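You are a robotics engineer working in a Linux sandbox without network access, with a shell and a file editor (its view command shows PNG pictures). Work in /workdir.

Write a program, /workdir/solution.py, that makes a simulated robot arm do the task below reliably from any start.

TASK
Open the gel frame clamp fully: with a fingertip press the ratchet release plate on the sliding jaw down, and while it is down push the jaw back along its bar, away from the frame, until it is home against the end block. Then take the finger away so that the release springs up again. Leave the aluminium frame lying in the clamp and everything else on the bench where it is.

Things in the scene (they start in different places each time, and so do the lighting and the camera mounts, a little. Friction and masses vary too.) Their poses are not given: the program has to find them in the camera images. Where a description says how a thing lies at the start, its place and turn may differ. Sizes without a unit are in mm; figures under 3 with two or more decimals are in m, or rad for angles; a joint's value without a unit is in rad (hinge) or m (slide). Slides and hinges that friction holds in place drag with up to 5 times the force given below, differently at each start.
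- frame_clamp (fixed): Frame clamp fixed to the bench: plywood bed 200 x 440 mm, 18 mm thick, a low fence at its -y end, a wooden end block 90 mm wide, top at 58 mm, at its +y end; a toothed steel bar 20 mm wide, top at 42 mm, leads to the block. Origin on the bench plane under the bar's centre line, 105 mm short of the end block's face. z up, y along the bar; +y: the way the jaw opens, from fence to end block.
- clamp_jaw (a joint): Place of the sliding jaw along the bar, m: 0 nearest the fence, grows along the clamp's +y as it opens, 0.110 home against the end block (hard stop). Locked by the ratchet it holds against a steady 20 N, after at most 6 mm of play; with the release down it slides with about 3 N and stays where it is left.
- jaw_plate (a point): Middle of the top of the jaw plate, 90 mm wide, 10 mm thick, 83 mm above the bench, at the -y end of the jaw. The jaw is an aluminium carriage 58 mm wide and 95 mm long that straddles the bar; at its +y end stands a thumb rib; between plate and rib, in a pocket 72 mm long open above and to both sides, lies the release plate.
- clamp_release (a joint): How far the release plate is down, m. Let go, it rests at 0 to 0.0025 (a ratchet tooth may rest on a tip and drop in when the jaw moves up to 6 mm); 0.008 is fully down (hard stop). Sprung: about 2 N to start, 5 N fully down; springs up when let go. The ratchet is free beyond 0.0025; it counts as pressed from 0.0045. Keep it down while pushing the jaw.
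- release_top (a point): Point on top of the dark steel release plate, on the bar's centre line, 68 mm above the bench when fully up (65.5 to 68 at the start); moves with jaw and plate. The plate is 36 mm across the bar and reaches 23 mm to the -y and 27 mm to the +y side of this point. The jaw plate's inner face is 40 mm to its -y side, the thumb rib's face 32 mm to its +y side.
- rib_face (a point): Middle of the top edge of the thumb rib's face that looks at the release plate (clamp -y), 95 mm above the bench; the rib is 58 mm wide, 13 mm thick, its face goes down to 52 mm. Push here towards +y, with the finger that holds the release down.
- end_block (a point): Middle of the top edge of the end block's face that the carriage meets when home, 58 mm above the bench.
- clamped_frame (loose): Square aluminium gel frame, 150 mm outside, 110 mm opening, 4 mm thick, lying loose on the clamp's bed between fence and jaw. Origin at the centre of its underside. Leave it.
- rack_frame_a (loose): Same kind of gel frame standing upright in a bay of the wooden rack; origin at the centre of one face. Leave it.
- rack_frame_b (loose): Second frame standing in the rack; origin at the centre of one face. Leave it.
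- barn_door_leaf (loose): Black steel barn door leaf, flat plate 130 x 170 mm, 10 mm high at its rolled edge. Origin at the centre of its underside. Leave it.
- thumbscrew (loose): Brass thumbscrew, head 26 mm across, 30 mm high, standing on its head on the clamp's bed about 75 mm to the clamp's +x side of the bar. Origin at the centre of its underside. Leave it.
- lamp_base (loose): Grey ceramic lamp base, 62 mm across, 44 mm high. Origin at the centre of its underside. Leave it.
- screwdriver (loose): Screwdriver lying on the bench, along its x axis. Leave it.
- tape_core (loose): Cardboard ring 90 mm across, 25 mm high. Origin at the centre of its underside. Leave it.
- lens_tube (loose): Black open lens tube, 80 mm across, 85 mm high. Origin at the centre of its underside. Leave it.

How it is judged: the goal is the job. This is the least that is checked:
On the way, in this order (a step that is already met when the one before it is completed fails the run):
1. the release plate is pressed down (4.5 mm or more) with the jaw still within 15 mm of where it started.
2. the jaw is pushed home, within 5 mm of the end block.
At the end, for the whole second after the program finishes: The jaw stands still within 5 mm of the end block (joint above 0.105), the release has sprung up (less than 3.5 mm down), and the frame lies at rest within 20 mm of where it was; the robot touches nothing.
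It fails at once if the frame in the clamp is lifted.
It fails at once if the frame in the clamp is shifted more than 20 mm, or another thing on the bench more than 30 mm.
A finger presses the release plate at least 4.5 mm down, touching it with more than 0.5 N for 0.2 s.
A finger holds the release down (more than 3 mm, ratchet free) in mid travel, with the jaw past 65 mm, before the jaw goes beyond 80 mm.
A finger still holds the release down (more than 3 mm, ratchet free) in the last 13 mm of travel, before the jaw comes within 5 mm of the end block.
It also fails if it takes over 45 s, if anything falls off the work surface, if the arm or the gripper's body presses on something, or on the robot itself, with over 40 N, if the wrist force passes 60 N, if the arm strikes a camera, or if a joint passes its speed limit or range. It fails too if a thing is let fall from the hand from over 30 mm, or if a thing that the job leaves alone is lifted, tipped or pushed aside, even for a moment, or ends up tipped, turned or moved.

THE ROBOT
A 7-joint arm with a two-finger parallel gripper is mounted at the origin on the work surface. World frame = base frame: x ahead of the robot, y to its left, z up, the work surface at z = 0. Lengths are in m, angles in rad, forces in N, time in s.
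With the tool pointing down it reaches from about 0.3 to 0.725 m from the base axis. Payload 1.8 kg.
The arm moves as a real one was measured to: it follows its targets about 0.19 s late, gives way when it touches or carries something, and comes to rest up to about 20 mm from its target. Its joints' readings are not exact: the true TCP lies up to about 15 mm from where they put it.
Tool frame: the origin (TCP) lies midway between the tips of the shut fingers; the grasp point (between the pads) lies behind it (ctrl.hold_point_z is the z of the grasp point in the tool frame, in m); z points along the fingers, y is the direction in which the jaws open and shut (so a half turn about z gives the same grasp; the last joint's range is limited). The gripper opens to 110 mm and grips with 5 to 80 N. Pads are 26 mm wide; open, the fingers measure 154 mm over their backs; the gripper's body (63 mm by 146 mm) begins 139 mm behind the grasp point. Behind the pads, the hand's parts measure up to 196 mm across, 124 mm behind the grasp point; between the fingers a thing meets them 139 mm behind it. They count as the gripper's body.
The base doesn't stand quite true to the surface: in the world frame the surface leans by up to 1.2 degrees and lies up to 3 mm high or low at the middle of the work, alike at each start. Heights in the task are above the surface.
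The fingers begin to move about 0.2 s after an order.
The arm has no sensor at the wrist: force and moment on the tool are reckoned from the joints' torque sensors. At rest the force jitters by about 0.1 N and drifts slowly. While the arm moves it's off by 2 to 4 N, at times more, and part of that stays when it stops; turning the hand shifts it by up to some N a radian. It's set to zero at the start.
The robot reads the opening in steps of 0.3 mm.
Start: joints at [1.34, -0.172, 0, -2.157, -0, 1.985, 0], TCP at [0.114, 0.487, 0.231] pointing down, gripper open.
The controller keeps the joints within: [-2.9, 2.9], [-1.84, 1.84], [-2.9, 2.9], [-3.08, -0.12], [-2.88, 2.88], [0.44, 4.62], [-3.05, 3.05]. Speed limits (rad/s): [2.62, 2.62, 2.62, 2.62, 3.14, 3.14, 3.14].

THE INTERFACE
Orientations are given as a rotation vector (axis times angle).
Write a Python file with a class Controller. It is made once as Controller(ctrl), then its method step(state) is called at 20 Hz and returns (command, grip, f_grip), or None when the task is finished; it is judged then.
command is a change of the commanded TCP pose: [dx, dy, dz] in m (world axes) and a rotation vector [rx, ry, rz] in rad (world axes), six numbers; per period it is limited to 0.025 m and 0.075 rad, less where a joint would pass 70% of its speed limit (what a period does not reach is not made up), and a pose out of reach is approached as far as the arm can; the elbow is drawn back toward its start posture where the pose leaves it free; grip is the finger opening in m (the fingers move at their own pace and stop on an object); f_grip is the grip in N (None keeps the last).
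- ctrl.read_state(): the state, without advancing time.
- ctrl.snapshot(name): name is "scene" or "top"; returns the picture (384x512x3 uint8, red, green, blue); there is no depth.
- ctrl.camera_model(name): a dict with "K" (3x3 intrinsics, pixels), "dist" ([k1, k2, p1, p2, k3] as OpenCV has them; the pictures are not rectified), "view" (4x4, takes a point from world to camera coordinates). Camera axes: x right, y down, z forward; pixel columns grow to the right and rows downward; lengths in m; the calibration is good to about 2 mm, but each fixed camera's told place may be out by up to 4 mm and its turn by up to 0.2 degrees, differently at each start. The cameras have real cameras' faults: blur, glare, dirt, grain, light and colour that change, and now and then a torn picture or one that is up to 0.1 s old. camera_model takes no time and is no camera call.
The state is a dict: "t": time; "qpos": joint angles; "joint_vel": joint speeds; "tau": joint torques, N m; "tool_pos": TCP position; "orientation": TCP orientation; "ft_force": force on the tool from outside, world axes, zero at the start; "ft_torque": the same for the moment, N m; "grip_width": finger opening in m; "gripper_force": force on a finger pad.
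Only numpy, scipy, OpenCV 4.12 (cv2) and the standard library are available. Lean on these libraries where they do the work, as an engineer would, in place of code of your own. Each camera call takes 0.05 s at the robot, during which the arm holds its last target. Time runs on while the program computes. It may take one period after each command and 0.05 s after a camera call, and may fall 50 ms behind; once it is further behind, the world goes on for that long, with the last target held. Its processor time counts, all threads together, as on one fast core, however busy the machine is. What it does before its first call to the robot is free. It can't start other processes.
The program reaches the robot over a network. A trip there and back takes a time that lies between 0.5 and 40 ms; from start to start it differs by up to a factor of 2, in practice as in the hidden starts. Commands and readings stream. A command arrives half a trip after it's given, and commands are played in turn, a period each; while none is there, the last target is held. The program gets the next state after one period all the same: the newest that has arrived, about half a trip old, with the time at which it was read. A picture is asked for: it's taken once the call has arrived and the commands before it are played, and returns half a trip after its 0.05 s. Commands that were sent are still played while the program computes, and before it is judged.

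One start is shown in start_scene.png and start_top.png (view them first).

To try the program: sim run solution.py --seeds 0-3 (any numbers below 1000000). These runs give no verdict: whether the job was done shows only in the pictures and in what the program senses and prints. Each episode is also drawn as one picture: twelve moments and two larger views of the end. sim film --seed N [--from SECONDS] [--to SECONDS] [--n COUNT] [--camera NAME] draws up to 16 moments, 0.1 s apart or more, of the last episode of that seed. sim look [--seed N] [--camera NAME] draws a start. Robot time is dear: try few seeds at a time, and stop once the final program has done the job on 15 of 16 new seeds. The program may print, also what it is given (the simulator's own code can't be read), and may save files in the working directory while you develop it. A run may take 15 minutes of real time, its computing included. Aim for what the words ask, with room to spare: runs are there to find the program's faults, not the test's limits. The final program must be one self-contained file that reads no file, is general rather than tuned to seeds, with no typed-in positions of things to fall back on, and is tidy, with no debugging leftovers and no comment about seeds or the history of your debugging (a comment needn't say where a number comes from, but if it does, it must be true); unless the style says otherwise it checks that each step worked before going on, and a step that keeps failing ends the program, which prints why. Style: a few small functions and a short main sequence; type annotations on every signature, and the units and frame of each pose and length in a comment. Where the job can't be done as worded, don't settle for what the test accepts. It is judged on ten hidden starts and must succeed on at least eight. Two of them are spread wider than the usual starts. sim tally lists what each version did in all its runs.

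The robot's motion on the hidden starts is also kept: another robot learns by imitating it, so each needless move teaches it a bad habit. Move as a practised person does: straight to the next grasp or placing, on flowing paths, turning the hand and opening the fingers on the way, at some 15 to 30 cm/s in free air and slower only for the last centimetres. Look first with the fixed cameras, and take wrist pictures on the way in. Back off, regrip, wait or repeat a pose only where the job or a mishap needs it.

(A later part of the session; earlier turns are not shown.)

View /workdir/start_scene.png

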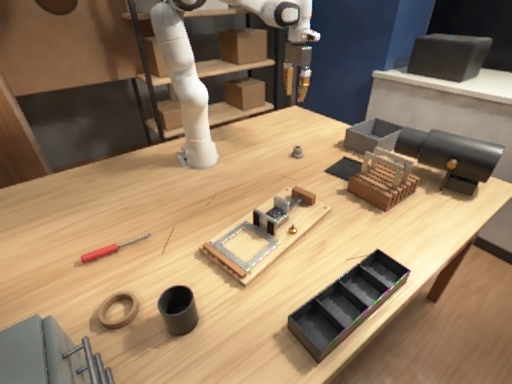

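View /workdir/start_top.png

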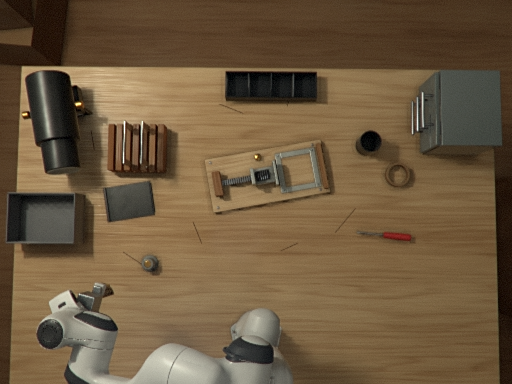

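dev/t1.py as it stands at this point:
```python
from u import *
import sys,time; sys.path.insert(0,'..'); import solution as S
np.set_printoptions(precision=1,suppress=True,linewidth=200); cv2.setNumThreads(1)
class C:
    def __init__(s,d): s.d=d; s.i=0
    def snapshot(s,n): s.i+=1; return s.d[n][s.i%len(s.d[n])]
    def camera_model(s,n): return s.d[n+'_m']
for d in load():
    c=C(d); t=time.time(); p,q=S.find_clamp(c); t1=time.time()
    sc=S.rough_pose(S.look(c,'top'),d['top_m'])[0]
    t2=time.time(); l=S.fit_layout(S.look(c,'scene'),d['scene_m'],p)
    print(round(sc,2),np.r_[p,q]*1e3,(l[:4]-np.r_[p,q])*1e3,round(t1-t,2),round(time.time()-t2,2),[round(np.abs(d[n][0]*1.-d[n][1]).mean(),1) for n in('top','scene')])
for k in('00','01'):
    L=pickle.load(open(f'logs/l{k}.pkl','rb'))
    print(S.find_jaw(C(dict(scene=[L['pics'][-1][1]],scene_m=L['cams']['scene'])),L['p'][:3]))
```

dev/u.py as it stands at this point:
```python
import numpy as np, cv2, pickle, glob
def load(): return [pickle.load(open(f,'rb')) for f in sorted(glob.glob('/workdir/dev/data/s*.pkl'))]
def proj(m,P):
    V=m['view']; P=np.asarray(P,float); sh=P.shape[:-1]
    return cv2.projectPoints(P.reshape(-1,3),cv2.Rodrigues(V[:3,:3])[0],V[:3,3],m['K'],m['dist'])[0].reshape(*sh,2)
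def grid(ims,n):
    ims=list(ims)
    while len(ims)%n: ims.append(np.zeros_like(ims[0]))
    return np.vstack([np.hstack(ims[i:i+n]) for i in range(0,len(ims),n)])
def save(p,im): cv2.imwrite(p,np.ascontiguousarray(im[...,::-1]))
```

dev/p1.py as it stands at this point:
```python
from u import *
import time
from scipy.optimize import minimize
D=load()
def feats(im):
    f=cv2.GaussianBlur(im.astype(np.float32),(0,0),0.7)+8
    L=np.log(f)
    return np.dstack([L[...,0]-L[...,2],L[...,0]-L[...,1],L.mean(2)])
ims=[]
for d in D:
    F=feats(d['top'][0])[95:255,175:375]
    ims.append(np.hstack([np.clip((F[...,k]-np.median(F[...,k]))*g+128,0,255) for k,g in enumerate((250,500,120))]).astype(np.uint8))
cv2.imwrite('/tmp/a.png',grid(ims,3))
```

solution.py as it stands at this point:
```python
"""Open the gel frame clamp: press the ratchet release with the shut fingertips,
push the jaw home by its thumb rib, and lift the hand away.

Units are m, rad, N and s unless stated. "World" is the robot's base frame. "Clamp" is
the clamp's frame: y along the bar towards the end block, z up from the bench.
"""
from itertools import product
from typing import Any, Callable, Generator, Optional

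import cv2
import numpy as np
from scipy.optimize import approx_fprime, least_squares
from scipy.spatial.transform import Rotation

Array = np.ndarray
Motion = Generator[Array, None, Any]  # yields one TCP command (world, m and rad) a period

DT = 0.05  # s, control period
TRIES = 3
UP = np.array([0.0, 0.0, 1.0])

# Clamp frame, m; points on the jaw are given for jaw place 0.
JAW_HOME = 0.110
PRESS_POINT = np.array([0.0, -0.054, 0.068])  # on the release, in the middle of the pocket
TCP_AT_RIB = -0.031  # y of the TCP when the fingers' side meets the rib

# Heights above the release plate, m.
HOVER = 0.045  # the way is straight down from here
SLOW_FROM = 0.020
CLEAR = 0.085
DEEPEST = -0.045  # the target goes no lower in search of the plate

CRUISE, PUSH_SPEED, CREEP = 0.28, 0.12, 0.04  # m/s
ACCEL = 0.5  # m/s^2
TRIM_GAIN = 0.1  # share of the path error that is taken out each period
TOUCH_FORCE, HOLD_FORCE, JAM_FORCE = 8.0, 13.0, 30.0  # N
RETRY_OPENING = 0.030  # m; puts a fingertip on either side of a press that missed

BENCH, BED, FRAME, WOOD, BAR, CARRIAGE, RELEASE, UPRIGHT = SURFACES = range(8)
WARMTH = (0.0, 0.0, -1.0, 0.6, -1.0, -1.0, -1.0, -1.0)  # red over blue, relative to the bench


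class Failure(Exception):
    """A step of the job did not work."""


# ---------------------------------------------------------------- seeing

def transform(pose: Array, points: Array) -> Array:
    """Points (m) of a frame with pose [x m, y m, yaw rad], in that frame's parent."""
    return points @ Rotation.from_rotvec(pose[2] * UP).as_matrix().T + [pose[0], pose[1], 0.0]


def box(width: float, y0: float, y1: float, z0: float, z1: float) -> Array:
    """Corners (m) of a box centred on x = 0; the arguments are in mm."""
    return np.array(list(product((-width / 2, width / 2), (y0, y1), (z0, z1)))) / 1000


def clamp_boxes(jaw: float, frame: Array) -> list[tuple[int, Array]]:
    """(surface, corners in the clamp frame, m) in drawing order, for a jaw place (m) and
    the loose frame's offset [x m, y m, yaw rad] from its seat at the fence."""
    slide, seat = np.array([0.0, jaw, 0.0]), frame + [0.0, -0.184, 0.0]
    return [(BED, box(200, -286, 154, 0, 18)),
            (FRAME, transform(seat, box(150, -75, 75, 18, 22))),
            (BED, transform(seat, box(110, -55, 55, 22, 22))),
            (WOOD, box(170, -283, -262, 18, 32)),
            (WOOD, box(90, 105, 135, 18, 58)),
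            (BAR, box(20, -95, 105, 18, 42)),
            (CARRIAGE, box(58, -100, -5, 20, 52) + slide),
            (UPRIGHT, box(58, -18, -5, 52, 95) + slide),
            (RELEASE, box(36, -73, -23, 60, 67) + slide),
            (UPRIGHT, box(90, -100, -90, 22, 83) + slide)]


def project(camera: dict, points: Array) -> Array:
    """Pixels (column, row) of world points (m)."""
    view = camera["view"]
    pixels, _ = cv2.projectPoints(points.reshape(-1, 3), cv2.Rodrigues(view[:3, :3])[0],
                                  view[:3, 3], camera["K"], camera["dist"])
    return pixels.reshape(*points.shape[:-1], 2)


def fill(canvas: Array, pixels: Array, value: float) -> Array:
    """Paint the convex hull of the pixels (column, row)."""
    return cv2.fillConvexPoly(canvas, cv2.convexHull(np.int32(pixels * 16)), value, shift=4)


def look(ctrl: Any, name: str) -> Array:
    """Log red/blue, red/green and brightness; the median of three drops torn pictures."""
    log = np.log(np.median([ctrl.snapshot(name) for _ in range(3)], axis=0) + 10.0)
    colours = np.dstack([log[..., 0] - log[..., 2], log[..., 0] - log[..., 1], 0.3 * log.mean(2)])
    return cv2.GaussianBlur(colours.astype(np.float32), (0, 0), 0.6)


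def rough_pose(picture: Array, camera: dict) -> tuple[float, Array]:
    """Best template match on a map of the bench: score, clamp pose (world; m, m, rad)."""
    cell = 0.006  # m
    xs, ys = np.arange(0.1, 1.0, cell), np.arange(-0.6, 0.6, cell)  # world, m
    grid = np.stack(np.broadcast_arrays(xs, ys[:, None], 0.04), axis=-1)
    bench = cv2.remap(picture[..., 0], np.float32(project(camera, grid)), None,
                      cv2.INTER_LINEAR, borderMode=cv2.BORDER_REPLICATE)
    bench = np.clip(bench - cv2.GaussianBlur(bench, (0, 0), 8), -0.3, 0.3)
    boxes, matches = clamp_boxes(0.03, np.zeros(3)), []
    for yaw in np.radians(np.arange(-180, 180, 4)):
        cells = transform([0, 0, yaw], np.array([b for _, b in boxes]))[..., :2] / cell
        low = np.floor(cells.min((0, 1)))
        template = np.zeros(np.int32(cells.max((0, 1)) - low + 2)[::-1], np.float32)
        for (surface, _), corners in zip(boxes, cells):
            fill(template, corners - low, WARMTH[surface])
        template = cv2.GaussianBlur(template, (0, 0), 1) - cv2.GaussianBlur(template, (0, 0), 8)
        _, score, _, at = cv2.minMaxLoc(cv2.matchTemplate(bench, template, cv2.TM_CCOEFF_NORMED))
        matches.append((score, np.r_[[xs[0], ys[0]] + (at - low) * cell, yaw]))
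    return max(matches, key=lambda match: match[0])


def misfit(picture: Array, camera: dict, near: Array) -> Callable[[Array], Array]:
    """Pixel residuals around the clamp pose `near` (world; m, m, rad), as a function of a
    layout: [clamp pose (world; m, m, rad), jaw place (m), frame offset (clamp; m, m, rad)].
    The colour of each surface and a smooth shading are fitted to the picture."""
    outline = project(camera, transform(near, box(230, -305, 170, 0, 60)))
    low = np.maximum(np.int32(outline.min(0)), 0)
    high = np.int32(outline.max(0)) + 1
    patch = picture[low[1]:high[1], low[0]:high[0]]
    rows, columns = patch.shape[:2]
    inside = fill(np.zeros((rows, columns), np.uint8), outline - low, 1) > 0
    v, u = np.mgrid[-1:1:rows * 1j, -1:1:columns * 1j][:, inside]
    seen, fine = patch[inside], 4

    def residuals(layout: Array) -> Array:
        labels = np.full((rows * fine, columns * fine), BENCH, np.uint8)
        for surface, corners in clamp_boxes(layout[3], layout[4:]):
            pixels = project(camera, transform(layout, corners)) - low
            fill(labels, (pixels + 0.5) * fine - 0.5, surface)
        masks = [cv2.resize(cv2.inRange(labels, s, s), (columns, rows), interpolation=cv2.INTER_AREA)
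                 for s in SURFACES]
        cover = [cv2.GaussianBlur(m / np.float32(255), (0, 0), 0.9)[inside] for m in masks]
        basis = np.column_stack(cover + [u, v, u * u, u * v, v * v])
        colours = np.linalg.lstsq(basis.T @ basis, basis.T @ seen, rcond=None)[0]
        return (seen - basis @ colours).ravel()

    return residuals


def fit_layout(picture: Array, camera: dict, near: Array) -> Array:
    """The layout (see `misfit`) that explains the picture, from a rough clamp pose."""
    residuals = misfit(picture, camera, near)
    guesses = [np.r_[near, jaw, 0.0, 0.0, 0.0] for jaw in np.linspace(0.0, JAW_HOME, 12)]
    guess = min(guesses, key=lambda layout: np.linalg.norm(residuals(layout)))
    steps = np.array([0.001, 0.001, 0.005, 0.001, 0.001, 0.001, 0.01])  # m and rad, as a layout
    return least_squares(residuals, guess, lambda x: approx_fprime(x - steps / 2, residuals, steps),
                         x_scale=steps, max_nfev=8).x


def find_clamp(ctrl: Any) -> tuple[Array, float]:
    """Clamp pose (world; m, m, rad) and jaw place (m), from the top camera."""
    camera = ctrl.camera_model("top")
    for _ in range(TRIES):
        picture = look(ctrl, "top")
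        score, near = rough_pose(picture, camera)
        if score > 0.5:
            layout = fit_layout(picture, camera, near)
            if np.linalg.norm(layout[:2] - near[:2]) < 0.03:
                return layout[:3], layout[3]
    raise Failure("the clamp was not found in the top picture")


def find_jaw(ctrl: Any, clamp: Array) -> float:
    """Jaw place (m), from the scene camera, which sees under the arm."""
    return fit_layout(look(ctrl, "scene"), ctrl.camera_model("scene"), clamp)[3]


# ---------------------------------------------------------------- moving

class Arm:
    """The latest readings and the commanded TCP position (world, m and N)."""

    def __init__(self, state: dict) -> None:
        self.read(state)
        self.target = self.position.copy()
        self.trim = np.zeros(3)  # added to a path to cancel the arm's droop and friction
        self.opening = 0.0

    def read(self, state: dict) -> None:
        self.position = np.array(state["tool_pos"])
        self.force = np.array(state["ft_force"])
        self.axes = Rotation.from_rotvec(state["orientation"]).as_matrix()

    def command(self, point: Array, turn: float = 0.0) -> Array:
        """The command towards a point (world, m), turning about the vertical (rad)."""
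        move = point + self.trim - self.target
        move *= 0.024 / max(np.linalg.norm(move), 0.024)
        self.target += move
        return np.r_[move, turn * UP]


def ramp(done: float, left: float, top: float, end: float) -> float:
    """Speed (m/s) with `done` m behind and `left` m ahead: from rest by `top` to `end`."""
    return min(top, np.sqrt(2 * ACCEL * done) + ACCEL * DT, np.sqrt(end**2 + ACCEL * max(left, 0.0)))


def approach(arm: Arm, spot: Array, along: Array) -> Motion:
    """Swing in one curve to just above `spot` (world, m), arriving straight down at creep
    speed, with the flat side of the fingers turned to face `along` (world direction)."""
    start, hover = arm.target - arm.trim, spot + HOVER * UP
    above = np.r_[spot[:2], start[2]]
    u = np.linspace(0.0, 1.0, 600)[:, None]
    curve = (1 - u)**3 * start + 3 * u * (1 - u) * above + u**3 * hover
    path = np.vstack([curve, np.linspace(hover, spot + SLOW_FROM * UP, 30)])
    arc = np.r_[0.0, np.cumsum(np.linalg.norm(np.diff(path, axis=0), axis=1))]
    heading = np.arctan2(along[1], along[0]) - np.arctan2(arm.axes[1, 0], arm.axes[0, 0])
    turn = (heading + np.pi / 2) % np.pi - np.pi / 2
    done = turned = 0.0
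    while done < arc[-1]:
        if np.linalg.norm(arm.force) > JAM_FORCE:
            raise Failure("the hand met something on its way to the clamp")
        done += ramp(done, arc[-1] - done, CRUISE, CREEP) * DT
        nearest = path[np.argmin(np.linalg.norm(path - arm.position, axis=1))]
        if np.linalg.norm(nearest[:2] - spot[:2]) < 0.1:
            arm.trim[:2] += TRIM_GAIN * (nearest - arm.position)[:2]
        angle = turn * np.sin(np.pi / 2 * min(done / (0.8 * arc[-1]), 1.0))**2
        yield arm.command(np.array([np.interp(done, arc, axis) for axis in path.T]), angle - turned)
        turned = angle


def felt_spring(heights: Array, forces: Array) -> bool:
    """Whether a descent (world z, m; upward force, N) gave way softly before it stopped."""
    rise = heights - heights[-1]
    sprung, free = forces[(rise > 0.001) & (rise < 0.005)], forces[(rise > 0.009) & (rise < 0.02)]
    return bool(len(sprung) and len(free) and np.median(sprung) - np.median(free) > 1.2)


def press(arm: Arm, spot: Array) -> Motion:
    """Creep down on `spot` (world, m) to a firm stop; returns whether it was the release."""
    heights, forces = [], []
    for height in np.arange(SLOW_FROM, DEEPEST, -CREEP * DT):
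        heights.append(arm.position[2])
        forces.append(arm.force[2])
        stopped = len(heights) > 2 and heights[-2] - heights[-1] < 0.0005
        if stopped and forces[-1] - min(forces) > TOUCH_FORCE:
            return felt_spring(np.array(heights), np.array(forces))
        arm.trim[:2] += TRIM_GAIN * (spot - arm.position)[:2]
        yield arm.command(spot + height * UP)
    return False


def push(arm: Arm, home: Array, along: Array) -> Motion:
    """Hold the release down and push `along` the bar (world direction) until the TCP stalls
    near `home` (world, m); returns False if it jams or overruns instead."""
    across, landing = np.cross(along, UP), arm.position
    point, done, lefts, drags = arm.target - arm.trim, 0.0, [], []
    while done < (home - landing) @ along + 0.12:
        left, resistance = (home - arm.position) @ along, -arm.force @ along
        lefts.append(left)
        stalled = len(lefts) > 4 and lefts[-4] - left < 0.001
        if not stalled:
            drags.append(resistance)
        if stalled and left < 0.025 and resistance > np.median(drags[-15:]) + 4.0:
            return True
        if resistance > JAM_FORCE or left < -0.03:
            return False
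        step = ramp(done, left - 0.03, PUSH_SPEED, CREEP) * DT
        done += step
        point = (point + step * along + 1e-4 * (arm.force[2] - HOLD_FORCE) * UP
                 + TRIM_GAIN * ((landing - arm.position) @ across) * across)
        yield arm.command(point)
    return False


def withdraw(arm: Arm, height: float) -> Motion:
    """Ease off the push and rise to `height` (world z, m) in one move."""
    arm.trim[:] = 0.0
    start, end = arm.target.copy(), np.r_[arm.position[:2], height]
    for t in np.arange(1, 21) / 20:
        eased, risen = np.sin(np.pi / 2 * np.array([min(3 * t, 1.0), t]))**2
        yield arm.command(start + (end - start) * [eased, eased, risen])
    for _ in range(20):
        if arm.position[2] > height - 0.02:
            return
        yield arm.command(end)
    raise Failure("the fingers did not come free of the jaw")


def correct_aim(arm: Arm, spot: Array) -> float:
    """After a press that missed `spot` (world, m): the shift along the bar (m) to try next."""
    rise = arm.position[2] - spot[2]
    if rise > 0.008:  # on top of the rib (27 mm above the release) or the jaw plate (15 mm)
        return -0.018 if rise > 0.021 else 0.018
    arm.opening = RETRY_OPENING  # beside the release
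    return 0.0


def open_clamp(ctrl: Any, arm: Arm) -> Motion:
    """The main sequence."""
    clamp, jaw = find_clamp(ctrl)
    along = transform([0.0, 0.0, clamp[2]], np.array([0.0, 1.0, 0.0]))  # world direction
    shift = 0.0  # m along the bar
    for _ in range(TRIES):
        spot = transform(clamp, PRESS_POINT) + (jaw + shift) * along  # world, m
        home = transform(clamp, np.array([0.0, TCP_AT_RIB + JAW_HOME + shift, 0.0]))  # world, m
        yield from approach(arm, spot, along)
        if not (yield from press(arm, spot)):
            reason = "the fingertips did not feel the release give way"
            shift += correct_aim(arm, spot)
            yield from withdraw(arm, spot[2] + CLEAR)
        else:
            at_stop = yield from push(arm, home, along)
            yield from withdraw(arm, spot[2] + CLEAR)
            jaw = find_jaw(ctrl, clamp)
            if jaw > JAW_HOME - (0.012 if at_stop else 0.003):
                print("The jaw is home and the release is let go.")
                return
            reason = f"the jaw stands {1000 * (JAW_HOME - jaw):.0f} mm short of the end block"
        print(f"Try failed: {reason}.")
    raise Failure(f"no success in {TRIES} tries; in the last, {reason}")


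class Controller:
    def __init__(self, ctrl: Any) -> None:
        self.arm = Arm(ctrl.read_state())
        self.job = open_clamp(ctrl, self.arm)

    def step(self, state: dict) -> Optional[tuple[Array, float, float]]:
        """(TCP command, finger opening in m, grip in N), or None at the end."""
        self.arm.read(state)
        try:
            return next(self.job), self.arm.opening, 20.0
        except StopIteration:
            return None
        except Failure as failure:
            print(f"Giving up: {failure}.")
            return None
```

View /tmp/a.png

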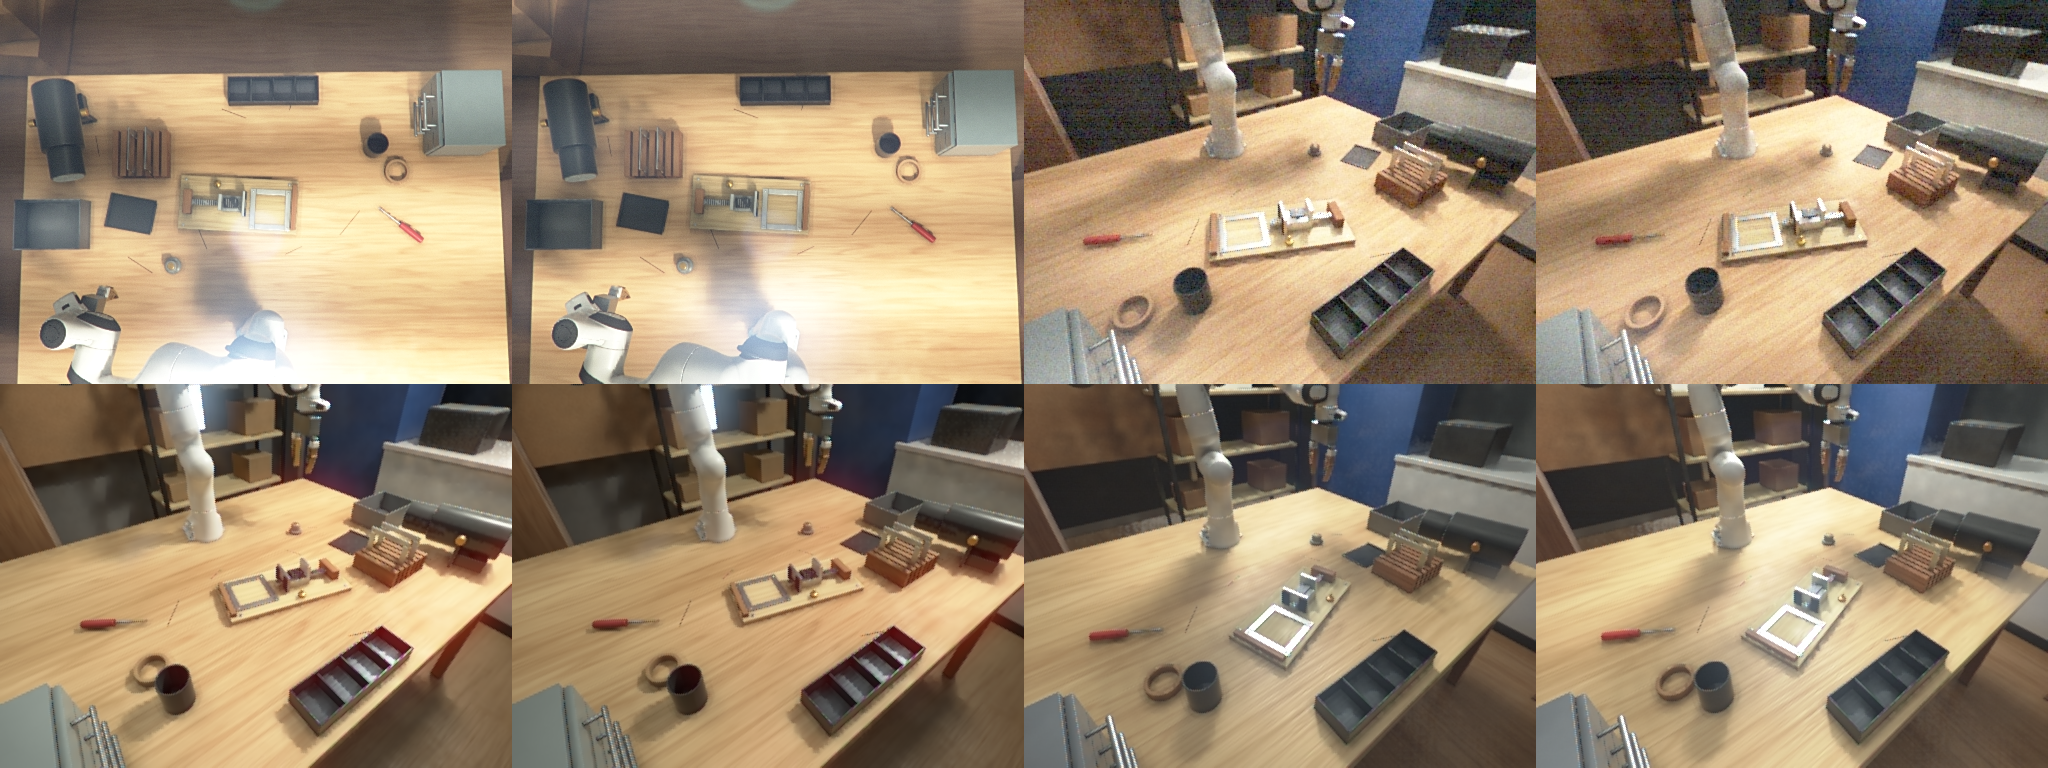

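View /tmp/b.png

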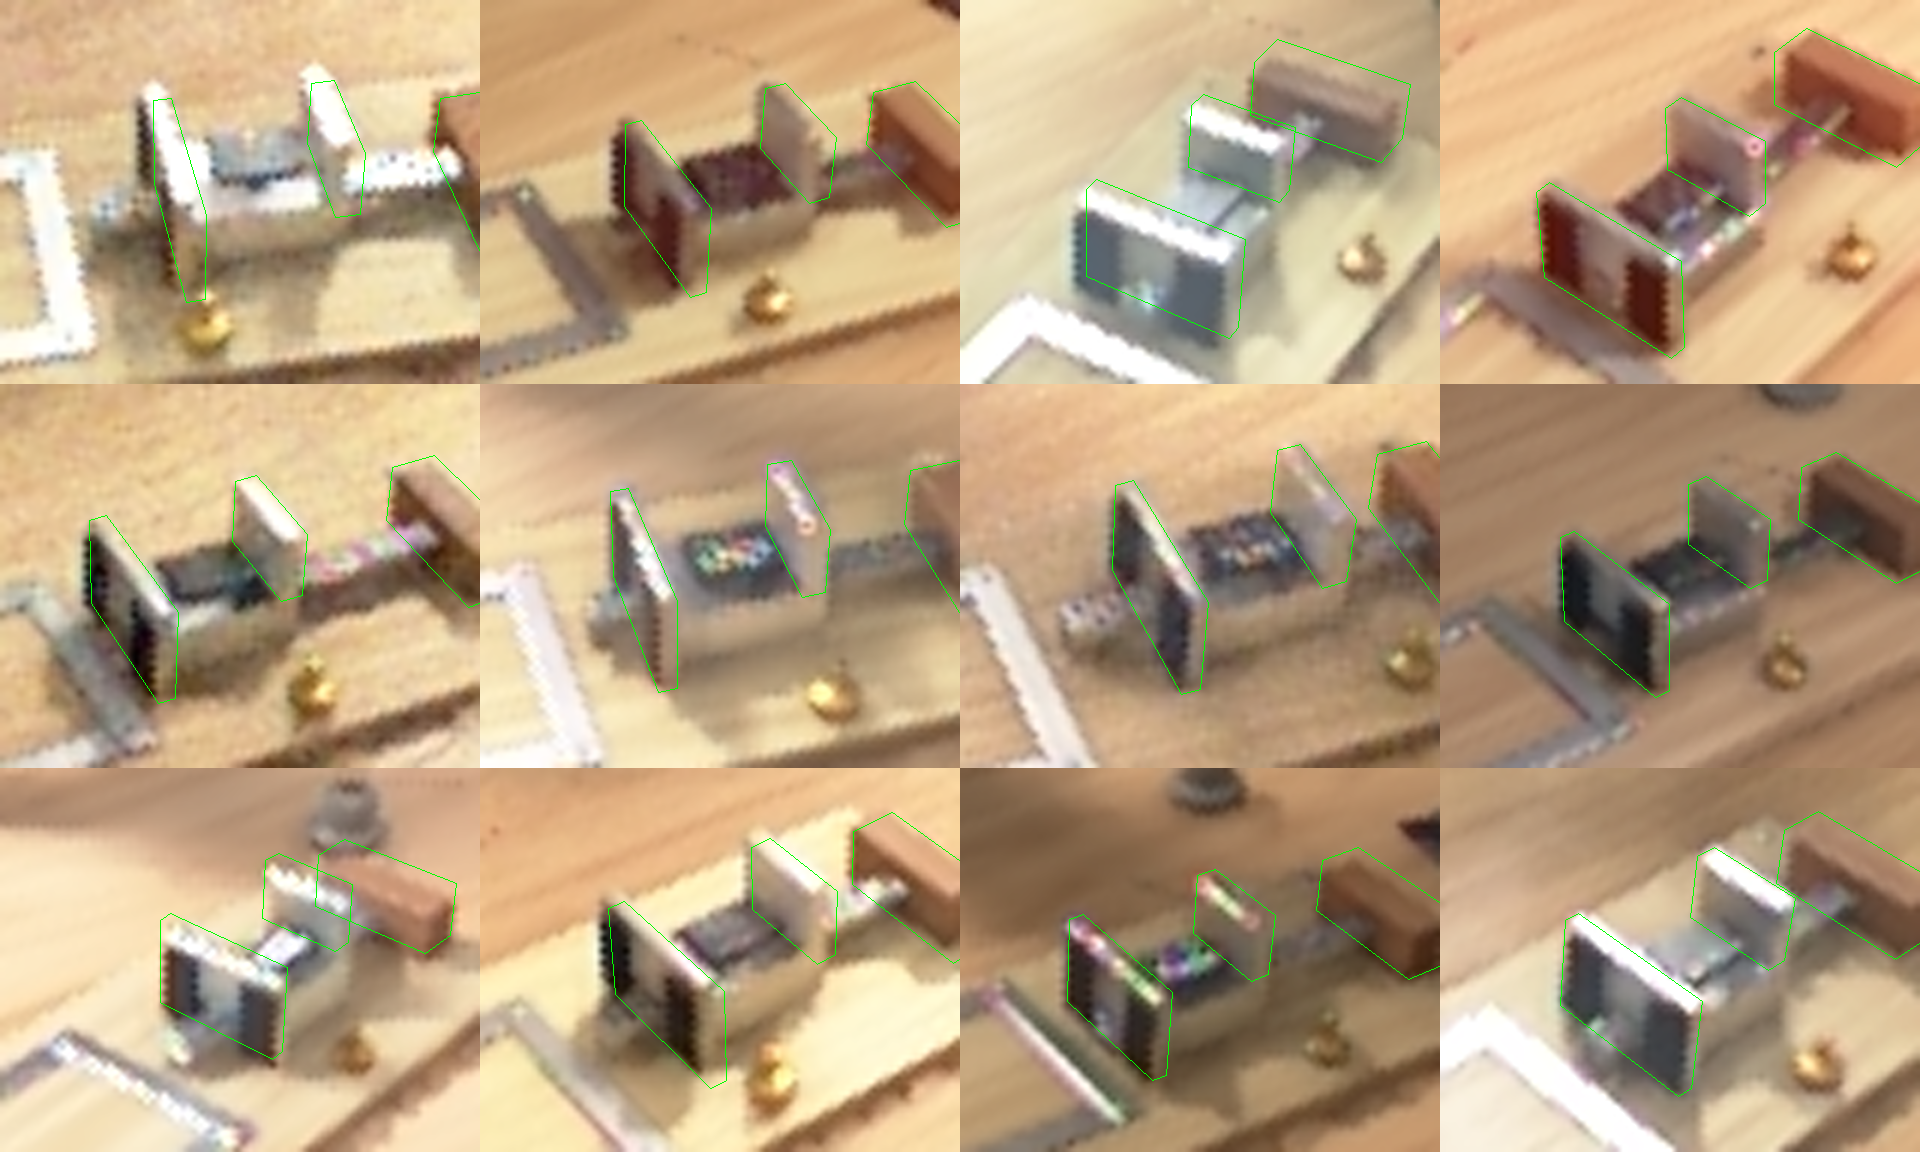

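```bash
cd /workdir; python3 - <<'E'
s=open('solution.py').read()
s=s.replace('''BENCH, BED, FRAME, WOOD, BAR, CARRIAGE, RELEASE, UPRIGHT = SURFACES = range(8)
WARMTH = (0.0, 0.0, -1.0, 0.6, -1.0, -1.0, -1.0, -1.0)  # red over blue, relative to the bench
''','''BENCH, BED, WOOD, FRAME, BAR, JAW_SIDE, JAW_TOP, RELEASE, RUBBER = SURFACES = range(9)
WARMTH = (0.0, 0.0, 0.6) + 6 * (-1.0,)  # red over blue of each surface, relative to the bench
''')
s=s.replace('''            (CARRIAGE, box(58, -100, -5, 20, 52) + slide),
            (UPRIGHT, box(58, -18, -5, 52, 95) + slide),
            (RELEASE, box(36, -73, -23, 60, 67) + slide),
            (UPRIGHT, box(90, -100, -90, 22, 83) + slide)]
''','''            (JAW_SIDE, box(58, -100, -5, 20, 52) + slide),
            (JAW_TOP, box(58, -90, -18, 52, 52) + slide),
            (JAW_SIDE, box(58, -18, -5, 52, 95) + slide),
            (JAW_TOP, box(58, -18, -5, 95, 95) + slide),
            (RELEASE, box(36, -73, -23, 55, 67) + slide),
            (JAW_SIDE, box(90, -100, -90, 22, 83) + slide),
            (RUBBER, box(27, -103, -100, 22, 79) + slide + [0.030, 0.0, 0.0]),
            (RUBBER, box(27, -103, -100, 22, 79) + slide - [0.030, 0.0, 0.0]),
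            (JAW_TOP, box(90, -100, -90, 83, 83) + slide)]
''')
open('solution.py','w').write(s)
E
cd dev; OMP_NUM_THREADS=1 python3 t1.py
cat > wrap.py <<'E'

import pickle, os, time
_Base=Controller
_ev=[]
def _spy(name):
    f=globals()[name]
    def g(*a):
        _ev.append((name,_now[0],[x for x in a if isinstance(x,(np.ndarray,float))],None))
        r=yield from f(*a)
        _ev.append((name+'_end',_now[0],[],r)); return r
    globals()[name]=g
def _spyf(name):
    f=globals()[name]
    def g(*a):
        r=f(*a); _ev.append((name,_now[0],[],r)); return r
    globals()[name]=g
_now=[0]
for _n in('approach','press','push','withdraw'): _spy(_n)
for _n in('find_clamp','find_jaw'): _spyf(_n)
class _Ctrl:
    def __init__(s,c): s.c=c; s.pics=[]
    def snapshot(s,n): im=s.c.snapshot(n); s.pics.append((n,im)); return im
    def __getattr__(s,a): return getattr(s.c,a)
class Controller(_Base):
    def __init__(s,c): s.c=_Ctrl(c); s.log=[]; s.extra=[]; super().__init__(s.c)
    def step(s,st):
        _now[0]=len(s.log)
        r=super().step(st); s.log.append((st,s.arm.target.copy()))
        if SNAP and _ev and _ev[-1][0]=='push' and _ev[-1][1]==_now[0]-2: s.extra.append((st,s.c.c.snapshot('scene')))
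        if r is None:
            p=[e[3] for e in _ev if e[0]=='find_clamp'][0]
            name='r%d'%(time.time()*100%1e8)
            pickle.dump(dict(log=s.log,ev=_ev,pics=s.c.pics,extra=s.extra,cams={n:s.c.camera_model(n) for n in('top','scene')}),open(f'/workdir/dev/logs/{name}.pkl','wb'))
            print(name,np.round(p[0],3),round(p[1],3),[(e[0],round(s.log[e[1]][0]['t'],1),e[3]) for e in _ev if e[0] in('press_end','push_end','find_jaw')])
        return r
E
cat > ana.py <<'E'
from u import *
import sys; sys.path.insert(0,'..'); import solution as S
from scipy.spatial.transform import Rotation
np.set_printoptions(precision=1,suppress=True,linewidth=200)
v='-v' in sys.argv; ims=[]
for f in [a for a in sys.argv[1:] if a[0]!='-']:
    L=pickle.load(open(f,'rb')); ev=L['ev']; p,q=[e[3] for e in ev if e[0]=='find_clamp'][0]
    R=Rotation.from_rotvec([0,0,p[2]]).as_matrix(); o=S.transform(p,S.PRESS_POINT+[0,q,0])
    P=np.array([(s['tool_pos']-o)@R for s,_ in L['log']])*1e3; F=np.array([s['ft_force']@R for s,_ in L['log']]); T=np.array([(c-o)@R for _,c in L['log']])*1e3
    at={}
    for e in ev: at.setdefault(e[0],e[1])
    if v:
        for i in range(len(P)):
            if i>at['press']-28 or i%4==0: print(i,round(L['log'][i][0]['t'],2),T[i],P[i],F[i],[e[0] for e in ev if e[1]==i])
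    a,b=at['press_end'],at.get('push_end',at['press_end'])
    i30=np.argmax(P[:,2]<32); r=P[at['press']:a+1,2]-P[a,2]; fz=F[at['press']:a+1,2]
    sp=np.median(fz[(r>1)&(r<5)])-np.median(fz[(r>9)&(r<20)])
    print(f[-12:-4],'@32',P[i30,:2],'land',P[a],'spring %.1f n=%d,%d'%(sp,((r>1)&(r<5)).sum(),((r>9)&(r<20)).sum()),'end',P[b]-[0,(.11-q)*1e3+23,0],'Fz %.1f..%.1f'%(F[a:b+1,2].min(),F[a:b+1,2].max()),'Fy',F[b,1].round(1),F[a:,1].min().round(1),'back %.1f'%(P[b:,1][P[b:,2]<P[b,2]+8].min()-P[b,1]),'jaw',[round(e[3]*1e3) for e in ev if e[0]=='find_jaw'])
    sc=[im for n,im in L['pics'] if n=='scene']
    for im,pt in [(im,st['tool_pos']) for st,im in L['extra'][:1]]+[(im,S.transform(p,np.array([0,.06,.07]))) for im in sc[-1:]]:
        c=proj(L['cams']['scene'],pt).astype(int)-[32,34]
        ims.append(cv2.resize(im[c[1]:c[1]+60,c[0]:c[0]+64],None,fx=7,fy=7,interpolation=cv2.INTER_CUBIC))
save('/tmp/a.png',grid(ims,4))
E
(cat ../solution.py; echo SNAP=True; cat wrap.py) > run.py; cd ..; sim run dev/run.py --seeds 4-7; cd dev; python3 ana.py logs/r*.pkl; python3 ana.py -v $(ls logs/r*|head -1) ; python3 ana.py logs/r*.pkl >/dev/null
```

View /tmp/a.png

```text
0.78 [ 587.1  -39.7 -438.5   40.3] [-11.4   0.8 -12.7   2.1] 0.32 0.27 [np.float64(2.4), np.float64(15.0)]
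0.76 [ 542.    93.8 -241.5   32.6] [ -1.4  -3.8 -26.8   2.7] 0.26 0.24 [np.float64(6.1), np.float64(18.7)]
0.81 [542.4  37.4 334.9  15.7] [  4.8 -11.9 -10.3  -0.6] 0.3 0.31 [np.float64(2.7), np.float64(17.4)]
0.68 [545.4 -80.  237.8   9.9] [  2.8  -4.1 -14.9   5. ] 0.31 0.3 [np.float64(2.8), np.float64(3.4)]
0.82 [ 541.4   18.2 -195.4    5.6] [  5.5  -7.8 -13.8   2.9] 0.25 0.26 [np.float64(3.7), np.float64(10.0)]
0.76 [ 591.4  -19.6 -350.7   29.7] [-6.7  6.2 -7.3  0.2] 0.29 0.3 [np.float64(6.5), np.float64(5.5)]
0.75 [ 660.8  -23.6 -301.7   50.2] [2.3 2.5 2.4 0.7] 0.27 0.27 [np.float64(7.4), np.float64(5.8)]
0.73 [468.7  64.3 -40.5  16. ] [ -1.5  -1.1 -46.7   4.5] 0.27 0.2 [np.float64(2.6), np.float64(3.8)]
0.76 [439.9 109.2 219.5  41.9] [10.  -0.8 -7.8 -4.4] 0.24 0.25 [np.float64(8.1), np.float64(0.1)]
0.72 [527.4 -57.3  11.6  32.7] [-14.1   2.2 -11.9   4.6] 0.24 0.33 [np.float64(8.9), np.float64(2.5)]
0.74 [470.5 148.5 -59.1   7.3] [  0.9  -3.3 -20.9  -3.2] 0.27 0.2 [np.float64(28.6), np.float64(3.4)]
0.82 [617.4  73.8  38.1  26.2] [  1.8   0.8 -25.3   2.1] 0.28 0.22 [np.float64(2.8), np.float64(1.1)]
0.11663977965717826
0.10981696056866946
seed 4: ran (9.58 s, 0.5 s of it while the program computed)
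  peaks (forces smoothed over 0.04 s; joint_speed as a share of its limit): {'wrist_N': 20.15, 'joint_speed': 0.26}
  printed:
    The jaw is home and the release is let go.
    r21440592 [ 0.591 -0.02  -0.349] 0.03 [('press_end', 5.0, True), ('push_end', 6.8, True), ('find_jaw', 7.8, np.float64(0.10904515673239255))]
seed 5: ran (9.54 s, 0.44 s of it while the program computed)
  peaks (forces smoothed over 0.04 s; joint_speed as a share of its limit): {'wrist_N': 21.56, 'joint_speed': 0.24}
  printed:
    The jaw is home and the release is let go.
    r21440572 [ 0.541  0.018 -0.197] 0.005 [('press_end', 4.8, True), ('push_end', 6.8, True), ('find_jaw', 7.8, np.float64(0.11232504810151972))]
seed 6: ran (9.47 s, 0.42 s of it while the program computed)
  peaks (forces smoothed over 0.04 s; joint_speed as a share of its limit): {'wrist_N': 17.57, 'joint_speed': 0.26}
  printed:
    The jaw is home and the release is let go.
    r21440515 [ 0.661 -0.023 -0.298] 0.05 [('press_end', 5.1, True), ('push_end', 6.7, True), ('find_jaw', 7.7, np.float64(0.11137276218949885))]
seed 7: ran (9.26 s, 0.51 s of it while the program computed)
  peaks (forces smoothed over 0.04 s; joint_speed as a share of its limit): {'wrist_N': 23.06, 'joint_speed': 0.23}
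  printed:
    The jaw is home and the release is let go.
    r21440510 [ 0.469  0.064 -0.04 ] 0.016 [('press_end', 4.6, True), ('push_end', 6.5, True), ('find_jaw', 7.5, np.float64(0.11594331142924955))]
seed 4 drawn, picture: /workdir/pics/film_18_4.png
seed 5 drawn, picture: /workdir/pics/film_18_5.png
seed 6 drawn, picture: /workdir/pics/film_18_6.png
seed 7 drawn, picture: /workdir/pics/film_18_7.png
4 run
21440510 @32 [2.1 0.1] land [ 0.9  0.3 -5.5] spring 3.6 n=2,5 end [ 5.4  1.2 -7. ] Fz 11.1..16.5 Fy -15.2 -16.8 back -1.9 jaw [116]
21440515 @32 [-0.4  3.7] land [ 5.   6.1 -2.3] spring 3.6 n=4,8 end [ 3.7 -1.6 -3.2] Fz 8.4..14.0 Fy -10.5 -11.5 back -1.2 jaw [111]
21440572 @32 [4.5 2. ] land [ 1.2  0.4 -3.8] spring 4.1 n=4,7 end [ 2.9 -1.  -5.2] Fz 9.0..17.4 Fy -16.4 -17.8 back -1.5 jaw [112]
21440592 @32 [3.1 3.9] land [ 2.1  3.1 -3.1] spring 3.6 n=4,7 end [ 1.8 -1.4 -3.9] Fz 8.9..15.9 Fy -13.9 -15.3 back -1.2 jaw [109]
0 0.0 [-370.   445.   162.7] [-370.8  446.   162.7] [0. 0. 0.] ['find_clamp', 'approach']
4 0.63 [-356.7  429.1  162.7] [-370.5  446.   162.7] [-0.4  0.2 -0.1] []
8 0.83 [-329.4  396.2  162.7] [-363.1  441.8  160.9] [-1.5  2.4  0.5] []
12 1.03 [-293.6  353.2  162.7] [-338.5  420.1  158. ] [-1.   2.1  0.1] []
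16 1.23 [-257.8  310.1  162.5] [-298.4  381.1  158.9] [-0.3  1.  -0.5] []
20 1.43 [-222.   267.1  162.3] [-259.5  335.   160.7] [-0.7  0.2  1. ] []
24 1.63 [-186.2  224.   161.7] [-223.9  289.5  161.1] [-1.   0.4 -0.2] []
28 1.83 [-150.4  181.   160.7] [-188.5  244.8  160.6] [-0.6  0.5 -0.2] []
32 2.03 [-114.7  137.9  158.7] [-152.9  200.4  159.7] [0.1 0.7 0.6] []
34 2.13 [-96.8 116.4 157.2] [-136.   177.8  158.7] [-0.8  1.3  0.3] []
35 2.18 [-87.9 105.7 156.2] [-128.3  166.2  157.6] [-0.5  1.6 -0.9] []
36 2.23 [-78.9  95.  155. ] [-121.3  154.4  156.3] [-1.4  0.6 -0.9] []
37 2.28 [-70.   84.2 153.6] [-114.6  142.6  155.1] [-0.5  1.  -0.4] []
38 2.33 [-61.2  73.6 151.9] [-108.3  131.   154.2] [-0.2  0.6 -1.1] []
39 2.38 [-52.3  62.9 149.8] [-101.8  119.7  153.6] [-0.3  1.4 -0.6] []
40 2.43 [-43.5  52.4 147.1] [-94.9 108.8 153.2] [-1.6  0.9 -0.4] []
41 2.48 [-34.9  41.9 143.6] [-87.5  98.3 152.8] [-0.4  1.4  0.1] []
42 2.53 [-26.5  31.8 139.1] [-79.6  88.1 152.2] [-1.4  1.3  0.4] []
43 2.58 [-18.9  22.7 133.4] [-71.4  77.9 151.3] [-1.7  0.9  0.7] []
44 2.63 [-11.9  15.2 126. ] [-62.9  67.6 149.8] [-0.9  1.8  0.7] []
45 2.68 [ -6.5   9.4 117. ] [-54.2  57.1 147.6] [-0.3  0.9  1.1] []
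46 2.73 [ -2.7   5.7 107. ] [-45.4  46.4 144.6] [0.9 0.9 1.3] []
47 2.78 [-0.3  3.6 96.9] [-36.8  35.8 140.6] [-0.1  1.3  1.9] []
48 2.83 [ 1.3  2.6 87. ] [-28.5  25.6 135.4] [0.  0.4 2.2] []
49 2.88 [ 2.4  2.2 77.7] [-21.2  16.4 128.9] [ 0.2 -0.4  2.1] []
50 2.93 [ 3.1  2.2 68.9] [-15.2   9.3 121.1] [ 0.  -0.7  0.9] []
51 2.98 [ 3.7  2.3 60.9] [-10.3   4.2 112.9] [-0.  -1.   1.2] []
52 3.03 [ 4.   2.6 53.4] [ -6.2   1.1 104.2] [-0.3 -0.7  0.9] []
53 3.08 [ 4.1  2.9 46.7] [-2.9 -0.5 95.1] [ 0.3 -0.1  0.3] []
54 3.13 [ 4.1  3.1 40.6] [-0.5 -1.  85.7] [ 0.1 -0.  -0.1] []
55 3.18 [ 4.   3.2 35.1] [ 1.  -0.9 76.3] [ 1.  -0.  -0.5] []
56 3.23 [ 3.8  3.3 30.3] [ 2.  -0.6 67.2] [0.2 0.2 0.3] []
57 3.28 [ 3.5  3.3 26.2] [ 2.4 -0.2 58.7] [ 0.7  0.7 -0. ] []
58 3.33 [ 3.2  3.3 22.8] [ 2.6  0.2 50.9] [ 0.3  0.4 -0.2] []
59 3.38 [ 3.   3.2 20.1] [ 2.5  0.4 43.9] [-0.1  0.   0.1] []
60 3.43 [ 2.8  3.2 20. ] [ 2.4  0.5 37.7] [-0.3  0.5 -0.4] []
61 3.48 [ 2.5  3.1 20. ] [ 2.2  0.4 32.4] [-0.1 -0.1 -0.1] ['approach_end', 'press']
62 3.53 [ 2.3  3.1 18. ] [ 2.1  0.1 27.9] [-0.1 -0.   0.4] []
63 3.58 [ 2.1  3.2 16. ] [ 1.9 -0.3 24.4] [-0.8  0.4 -0.3] []
64 3.63 [ 2.   3.2 14. ] [ 1.6 -0.8 21.8] [-0.9  0.6 -0.5] []
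65 3.68 [ 1.8  3.4 12. ] [ 1.5 -1.2 20.2] [-1.2  0.4 -0.1] []
66 3.73 [ 1.7  3.5 10. ] [ 1.6 -1.4 19.1] [-1.3 -0.  -0.2] []
67 3.78 [1.5 3.6 8. ] [ 1.7 -1.4 18.2] [-1.2 -0.2 -0.2] []
68 3.83 [1.3 3.8 6. ] [ 1.9 -1.3 17.3] [-1.1 -0.1 -0.2] []
69 3.88 [1.1 3.9 4. ] [ 1.9 -1.1 16.2] [-1.1  0.2 -0.1] []
70 3.93 [0.9 4.  2. ] [ 1.8 -0.9 14.8] [-1.1 -0.2  0.2] []
71 3.98 [0.8 4.  0. ] [ 1.7 -0.7 13.2] [-0.9  0.2  0.2] []
72 4.03 [ 0.6  4.1 -2. ] [ 1.4 -0.5 11.4] [-0.6  0.4 -0.1] []
73 4.08 [ 0.5  4.1 -4. ] [ 1.1 -0.3  9.4] [-0.9  0.5  0.2] []
74 4.13 [ 0.4  4.1 -6. ] [ 0.9 -0.1  7.3] [-0.9  0.2  0.2] []
75 4.18 [ 0.4  4.1 -8. ] [0.6 0.1 5.2] [-0.9 -0.1  0.3] []
76 4.23 [  0.3   4.1 -10. ] [0.4 0.2 3.1] [-1.6 -0.6  4.4] []
77 4.28 [  0.3   4.1 -12. ] [0.6 0.3 1.9] [-2.1 -1.   4.5] []
78 4.33 [  0.2   4.1 -14. ] [0.6 0.2 1. ] [-1.7 -0.6  2.9] []
79 4.38 [  0.2   4.  -16. ] [ 0.6  0.2 -0.1] [-1.6 -0.5  3.2] []
80 4.43 [  0.1   4.  -18. ] [ 0.6  0.2 -1.5] [-1.4 -0.5  3.7] []
81 4.48 [  0.   4. -20.] [ 0.6  0.2 -3. ] [-1.1 -0.4  3.8] []
82 4.53 [ -0.   4. -22.] [ 0.6  0.2 -4.5] [-1.5 -0.1  4.8] []
83 4.58 [ -0.1   3.9 -24. ] [ 0.8  0.3 -5.6] [-4.3 -0.9 16.2] []
84 4.63 [ -0.1   5.2 -23.9] [ 0.9  0.3 -5.5] [-5.3 -0.7 14.3] ['press_end', 'push']
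85 4.68 [ -0.1   8.2 -23.8] [ 0.8  0.3 -5.4] [-4.8 -0.7 13.8] []
86 4.73 [ -0.1  12.7 -23.7] [ 0.8  0.3 -5.5] [-4.6 -0.8 14.2] []
87 4.85 [ -0.1  18.7 -23.6] [ 0.8  0.5 -5.4] [-4.1 -2.5 13.6] []
88 4.9 [ -0.1  24.7 -23.6] [ 0.8  0.6 -5.4] [-4.  -3.1 13.5] []
89 4.95 [ -0.   30.7 -23.5] [ 0.8  0.8 -5.4] [-3.8 -4.2 13.2] []
90 5.0 [ -0.1  36.7 -23.5] [ 0.9  1.5 -5.4] [-3.3 -5.7 13.1] []
91 5.05 [ -0.1  42.7 -23.5] [ 1.5  3.  -5.4] [-2.7 -6.6 13. ] []
92 5.1 [ -0.2  48.7 -23.6] [ 2.2  5.6 -5.4] [-2.2 -6.2 12.7] []
93 5.15 [ -0.5  54.7 -23.6] [ 3.   9.4 -5.5] [-1.6 -6.6 12.7] []
94 5.2 [ -0.7  60.7 -23.7] [ 3.6 14.3 -5.6] [-1.7 -6.4 12.4] []
95 5.25 [ -1.1  66.7 -23.8] [ 4.1 20.  -5.7] [-1.2 -6.6 11.6] []
96 5.3 [ -1.4  72.7 -23.7] [ 4.3 25.5 -5.8] [ -2.2 -10.3  13.4] []
97 5.35 [ -1.7  78.7 -23.9] [ 4.3 30.4 -5.8] [-1.2 -9.2 12. ] []
98 5.4 [ -2.1  84.7 -24. ] [ 4.4 35.1 -5.9] [-0.7 -9.3 11.8] []
99 5.45 [ -2.5  90.7 -24.1] [ 4.4 39.8 -5.9] [-0.1 -9.  11.7] []
100 5.5 [ -2.8  96.7 -24.3] [ 4.5 44.7 -6. ] [-0.9 -8.9 11.3] []
101 5.55 [ -3.2 102.7 -24.4] [ 4.6 49.8 -6. ] [-0.8 -8.7 11.3] []
102 5.6 [ -3.6 108.7 -24.6] [ 4.6 55.  -6.1] [-0.9 -9.1 11.1] []
103 5.65 [ -4.  114.7 -24.8] [ 4.7 60.3 -6.2] [-0.1 -9.6 11.4] []
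104 5.7 [ -4.3 120.2 -24.9] [ 4.8 65.7 -6.2] [ 0.7 -9.4 11.6] []
105 5.75 [ -4.7 125.  -25. ] [ 4.8 71.3 -6.3] [ 0.6 -9.3 12.4] []
106 5.8 [ -5.1 129.  -25.1] [ 4.9 76.9 -6.4] [ 0.7 -9.  11.7] []
107 5.85 [ -5.6 132.  -25.3] [ 5.  82.6 -6.5] [ 0.6 -8.7 11.4] []
108 5.9 [ -6.  134.  -25.4] [ 5.  88.3 -6.5] [ 1.4 -8.7 11.8] []
109 5.95 [ -6.4 136.  -25.5] [ 5.1 93.8 -6.6] [ 0.6 -8.9 11.6] []
110 6.0 [ -6.8 138.  -25.6] [ 5.1 98.8 -6.7] [ 1.3 -8.6 11.8] []
111 6.05 [ -7.3 140.  -25.7] [  5.2 103.2  -6.8] [ 1.1 -8.6 12.2] []
112 6.1 [ -7.7 142.  -25.8] [  5.2 106.9  -6.8] [ 1.  -8.6 12.5] []
113 6.15 [ -8.1 144.  -25.9] [  5.2 109.8  -6.9] [ 1.3 -8.1 12.1] []
114 6.2 [ -8.6 146.  -26. ] [  5.2 112.2  -6.9] [ 1.3 -7.9 12. ] []
115 6.25 [ -9.  148.  -26.1] [  5.2 114.1  -6.9] [ 1.6 -8.2 11.9] []
116 6.3 [ -9.4 150.  -26.2] [  5.2 115.8  -7. ] [ 1.5 -8.4 12.1] []
117 6.35 [ -9.9 152.  -26.3] [  5.2 117.4  -7. ] [ 1.9 -8.5 12. ] []
118 6.4 [-10.3 154.  -26. ] [  5.4 117.8  -7. ] [ -1.3 -12.3  15.5] []
119 6.45 [-10.8 156.  -25.7] [  5.4 117.8  -7. ] [ -0.5 -14.9  16.1] []
120 6.5 [ -9.9 153.9 -25. ] [  5.4 117.9  -7. ] [ -0.6 -15.2  16.5] ['push_end', 'withdraw']
121 6.55 [ -7.5 148.2 -23. ] [  5.3 117.9  -7. ] [ -0.6 -15.5  16.7] []
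122 6.6 [ -4.  139.9 -19.7] [  5.3 117.9  -7. ] [ -0.4 -16.8  17.2] []
123 6.65 [ -0.2 131.1 -15.1] [  5.3 117.9  -7. ] [ -0.1 -16.5  17.2] []
124 6.7 [  3.  123.5  -9.5] [  5.3 117.7  -7. ] [ -1.1 -12.9  16. ] []
125 6.75 [  5.  118.8  -2.9] [  5.4 117.5  -6.9] [-1.5 -8.8 12.8] []
126 6.8 [  5.4 117.9   4.5] [  5.6 117.2  -6.8] [-1.8 -4.2  9.6] []
127 6.85 [  5.4 117.9  12.5] [  5.8 117.   -6.5] [-1.7 -1.4  6.4] []
128 6.9 [  5.4 117.9  21. ] [  5.9 116.8  -5.9] [-1.9  0.4  4.7] []
129 6.95 [  5.4 117.9  29.6] [  6.1 116.5  -4.8] [-2.5  0.7  3.9] []
130 7.0 [  5.4 117.9  38.3] [  6.4 116.2  -2.7] [-2.2  0.8  2.7] []
131 7.05 [  5.4 117.9  46.7] [  6.9 116.    0.6] [-1.   0.3 -0.5] []
132 7.1 [  5.4 117.9  54.8] [  8.  115.7   5. ] [-0.5  0.1 -0.4] []
133 7.15 [  5.4 117.9  62.2] [  9.1 115.6  10.5] [-0.6  0.2 -0.5] []
134 7.2 [  5.4 117.9  68.8] [ 10.1 115.5  17.2] [-0.7  0.6 -0.2] []
135 7.25 [  5.4 117.9  74.4] [ 11.  115.7  24.8] [-0.4  0.4 -0.2] []
136 7.3 [  5.4 117.9  79. ] [ 11.7 115.9  33.2] [0.1 0.7 0.3] []
137 7.35 [  5.4 117.9  82.3] [ 12.2 116.3  41.8] [0.5 0.9 0. ] []
138 7.4 [  5.4 117.9  84.3] [ 12.6 116.7  50.3] [-0.7  1.1  0.7] []
139 7.45 [  5.4 117.9  85. ] [ 12.8 117.1  58.2] [0.  1.  0.7] []
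140 7.5 [  5.4 117.9  85. ] [ 12.8 117.4  65.2] [-0.5  0.7  1. ] ['withdraw_end', 'find_jaw']
21440510 @32 [2.1 0.1] land [ 0.9  0.3 -5.5] spring 3.6 n=2,5 end [ 5.4  1.2 -7. ] Fz 11.1..16.5 Fy -15.2 -16.8 back -1.9 jaw [116]
```

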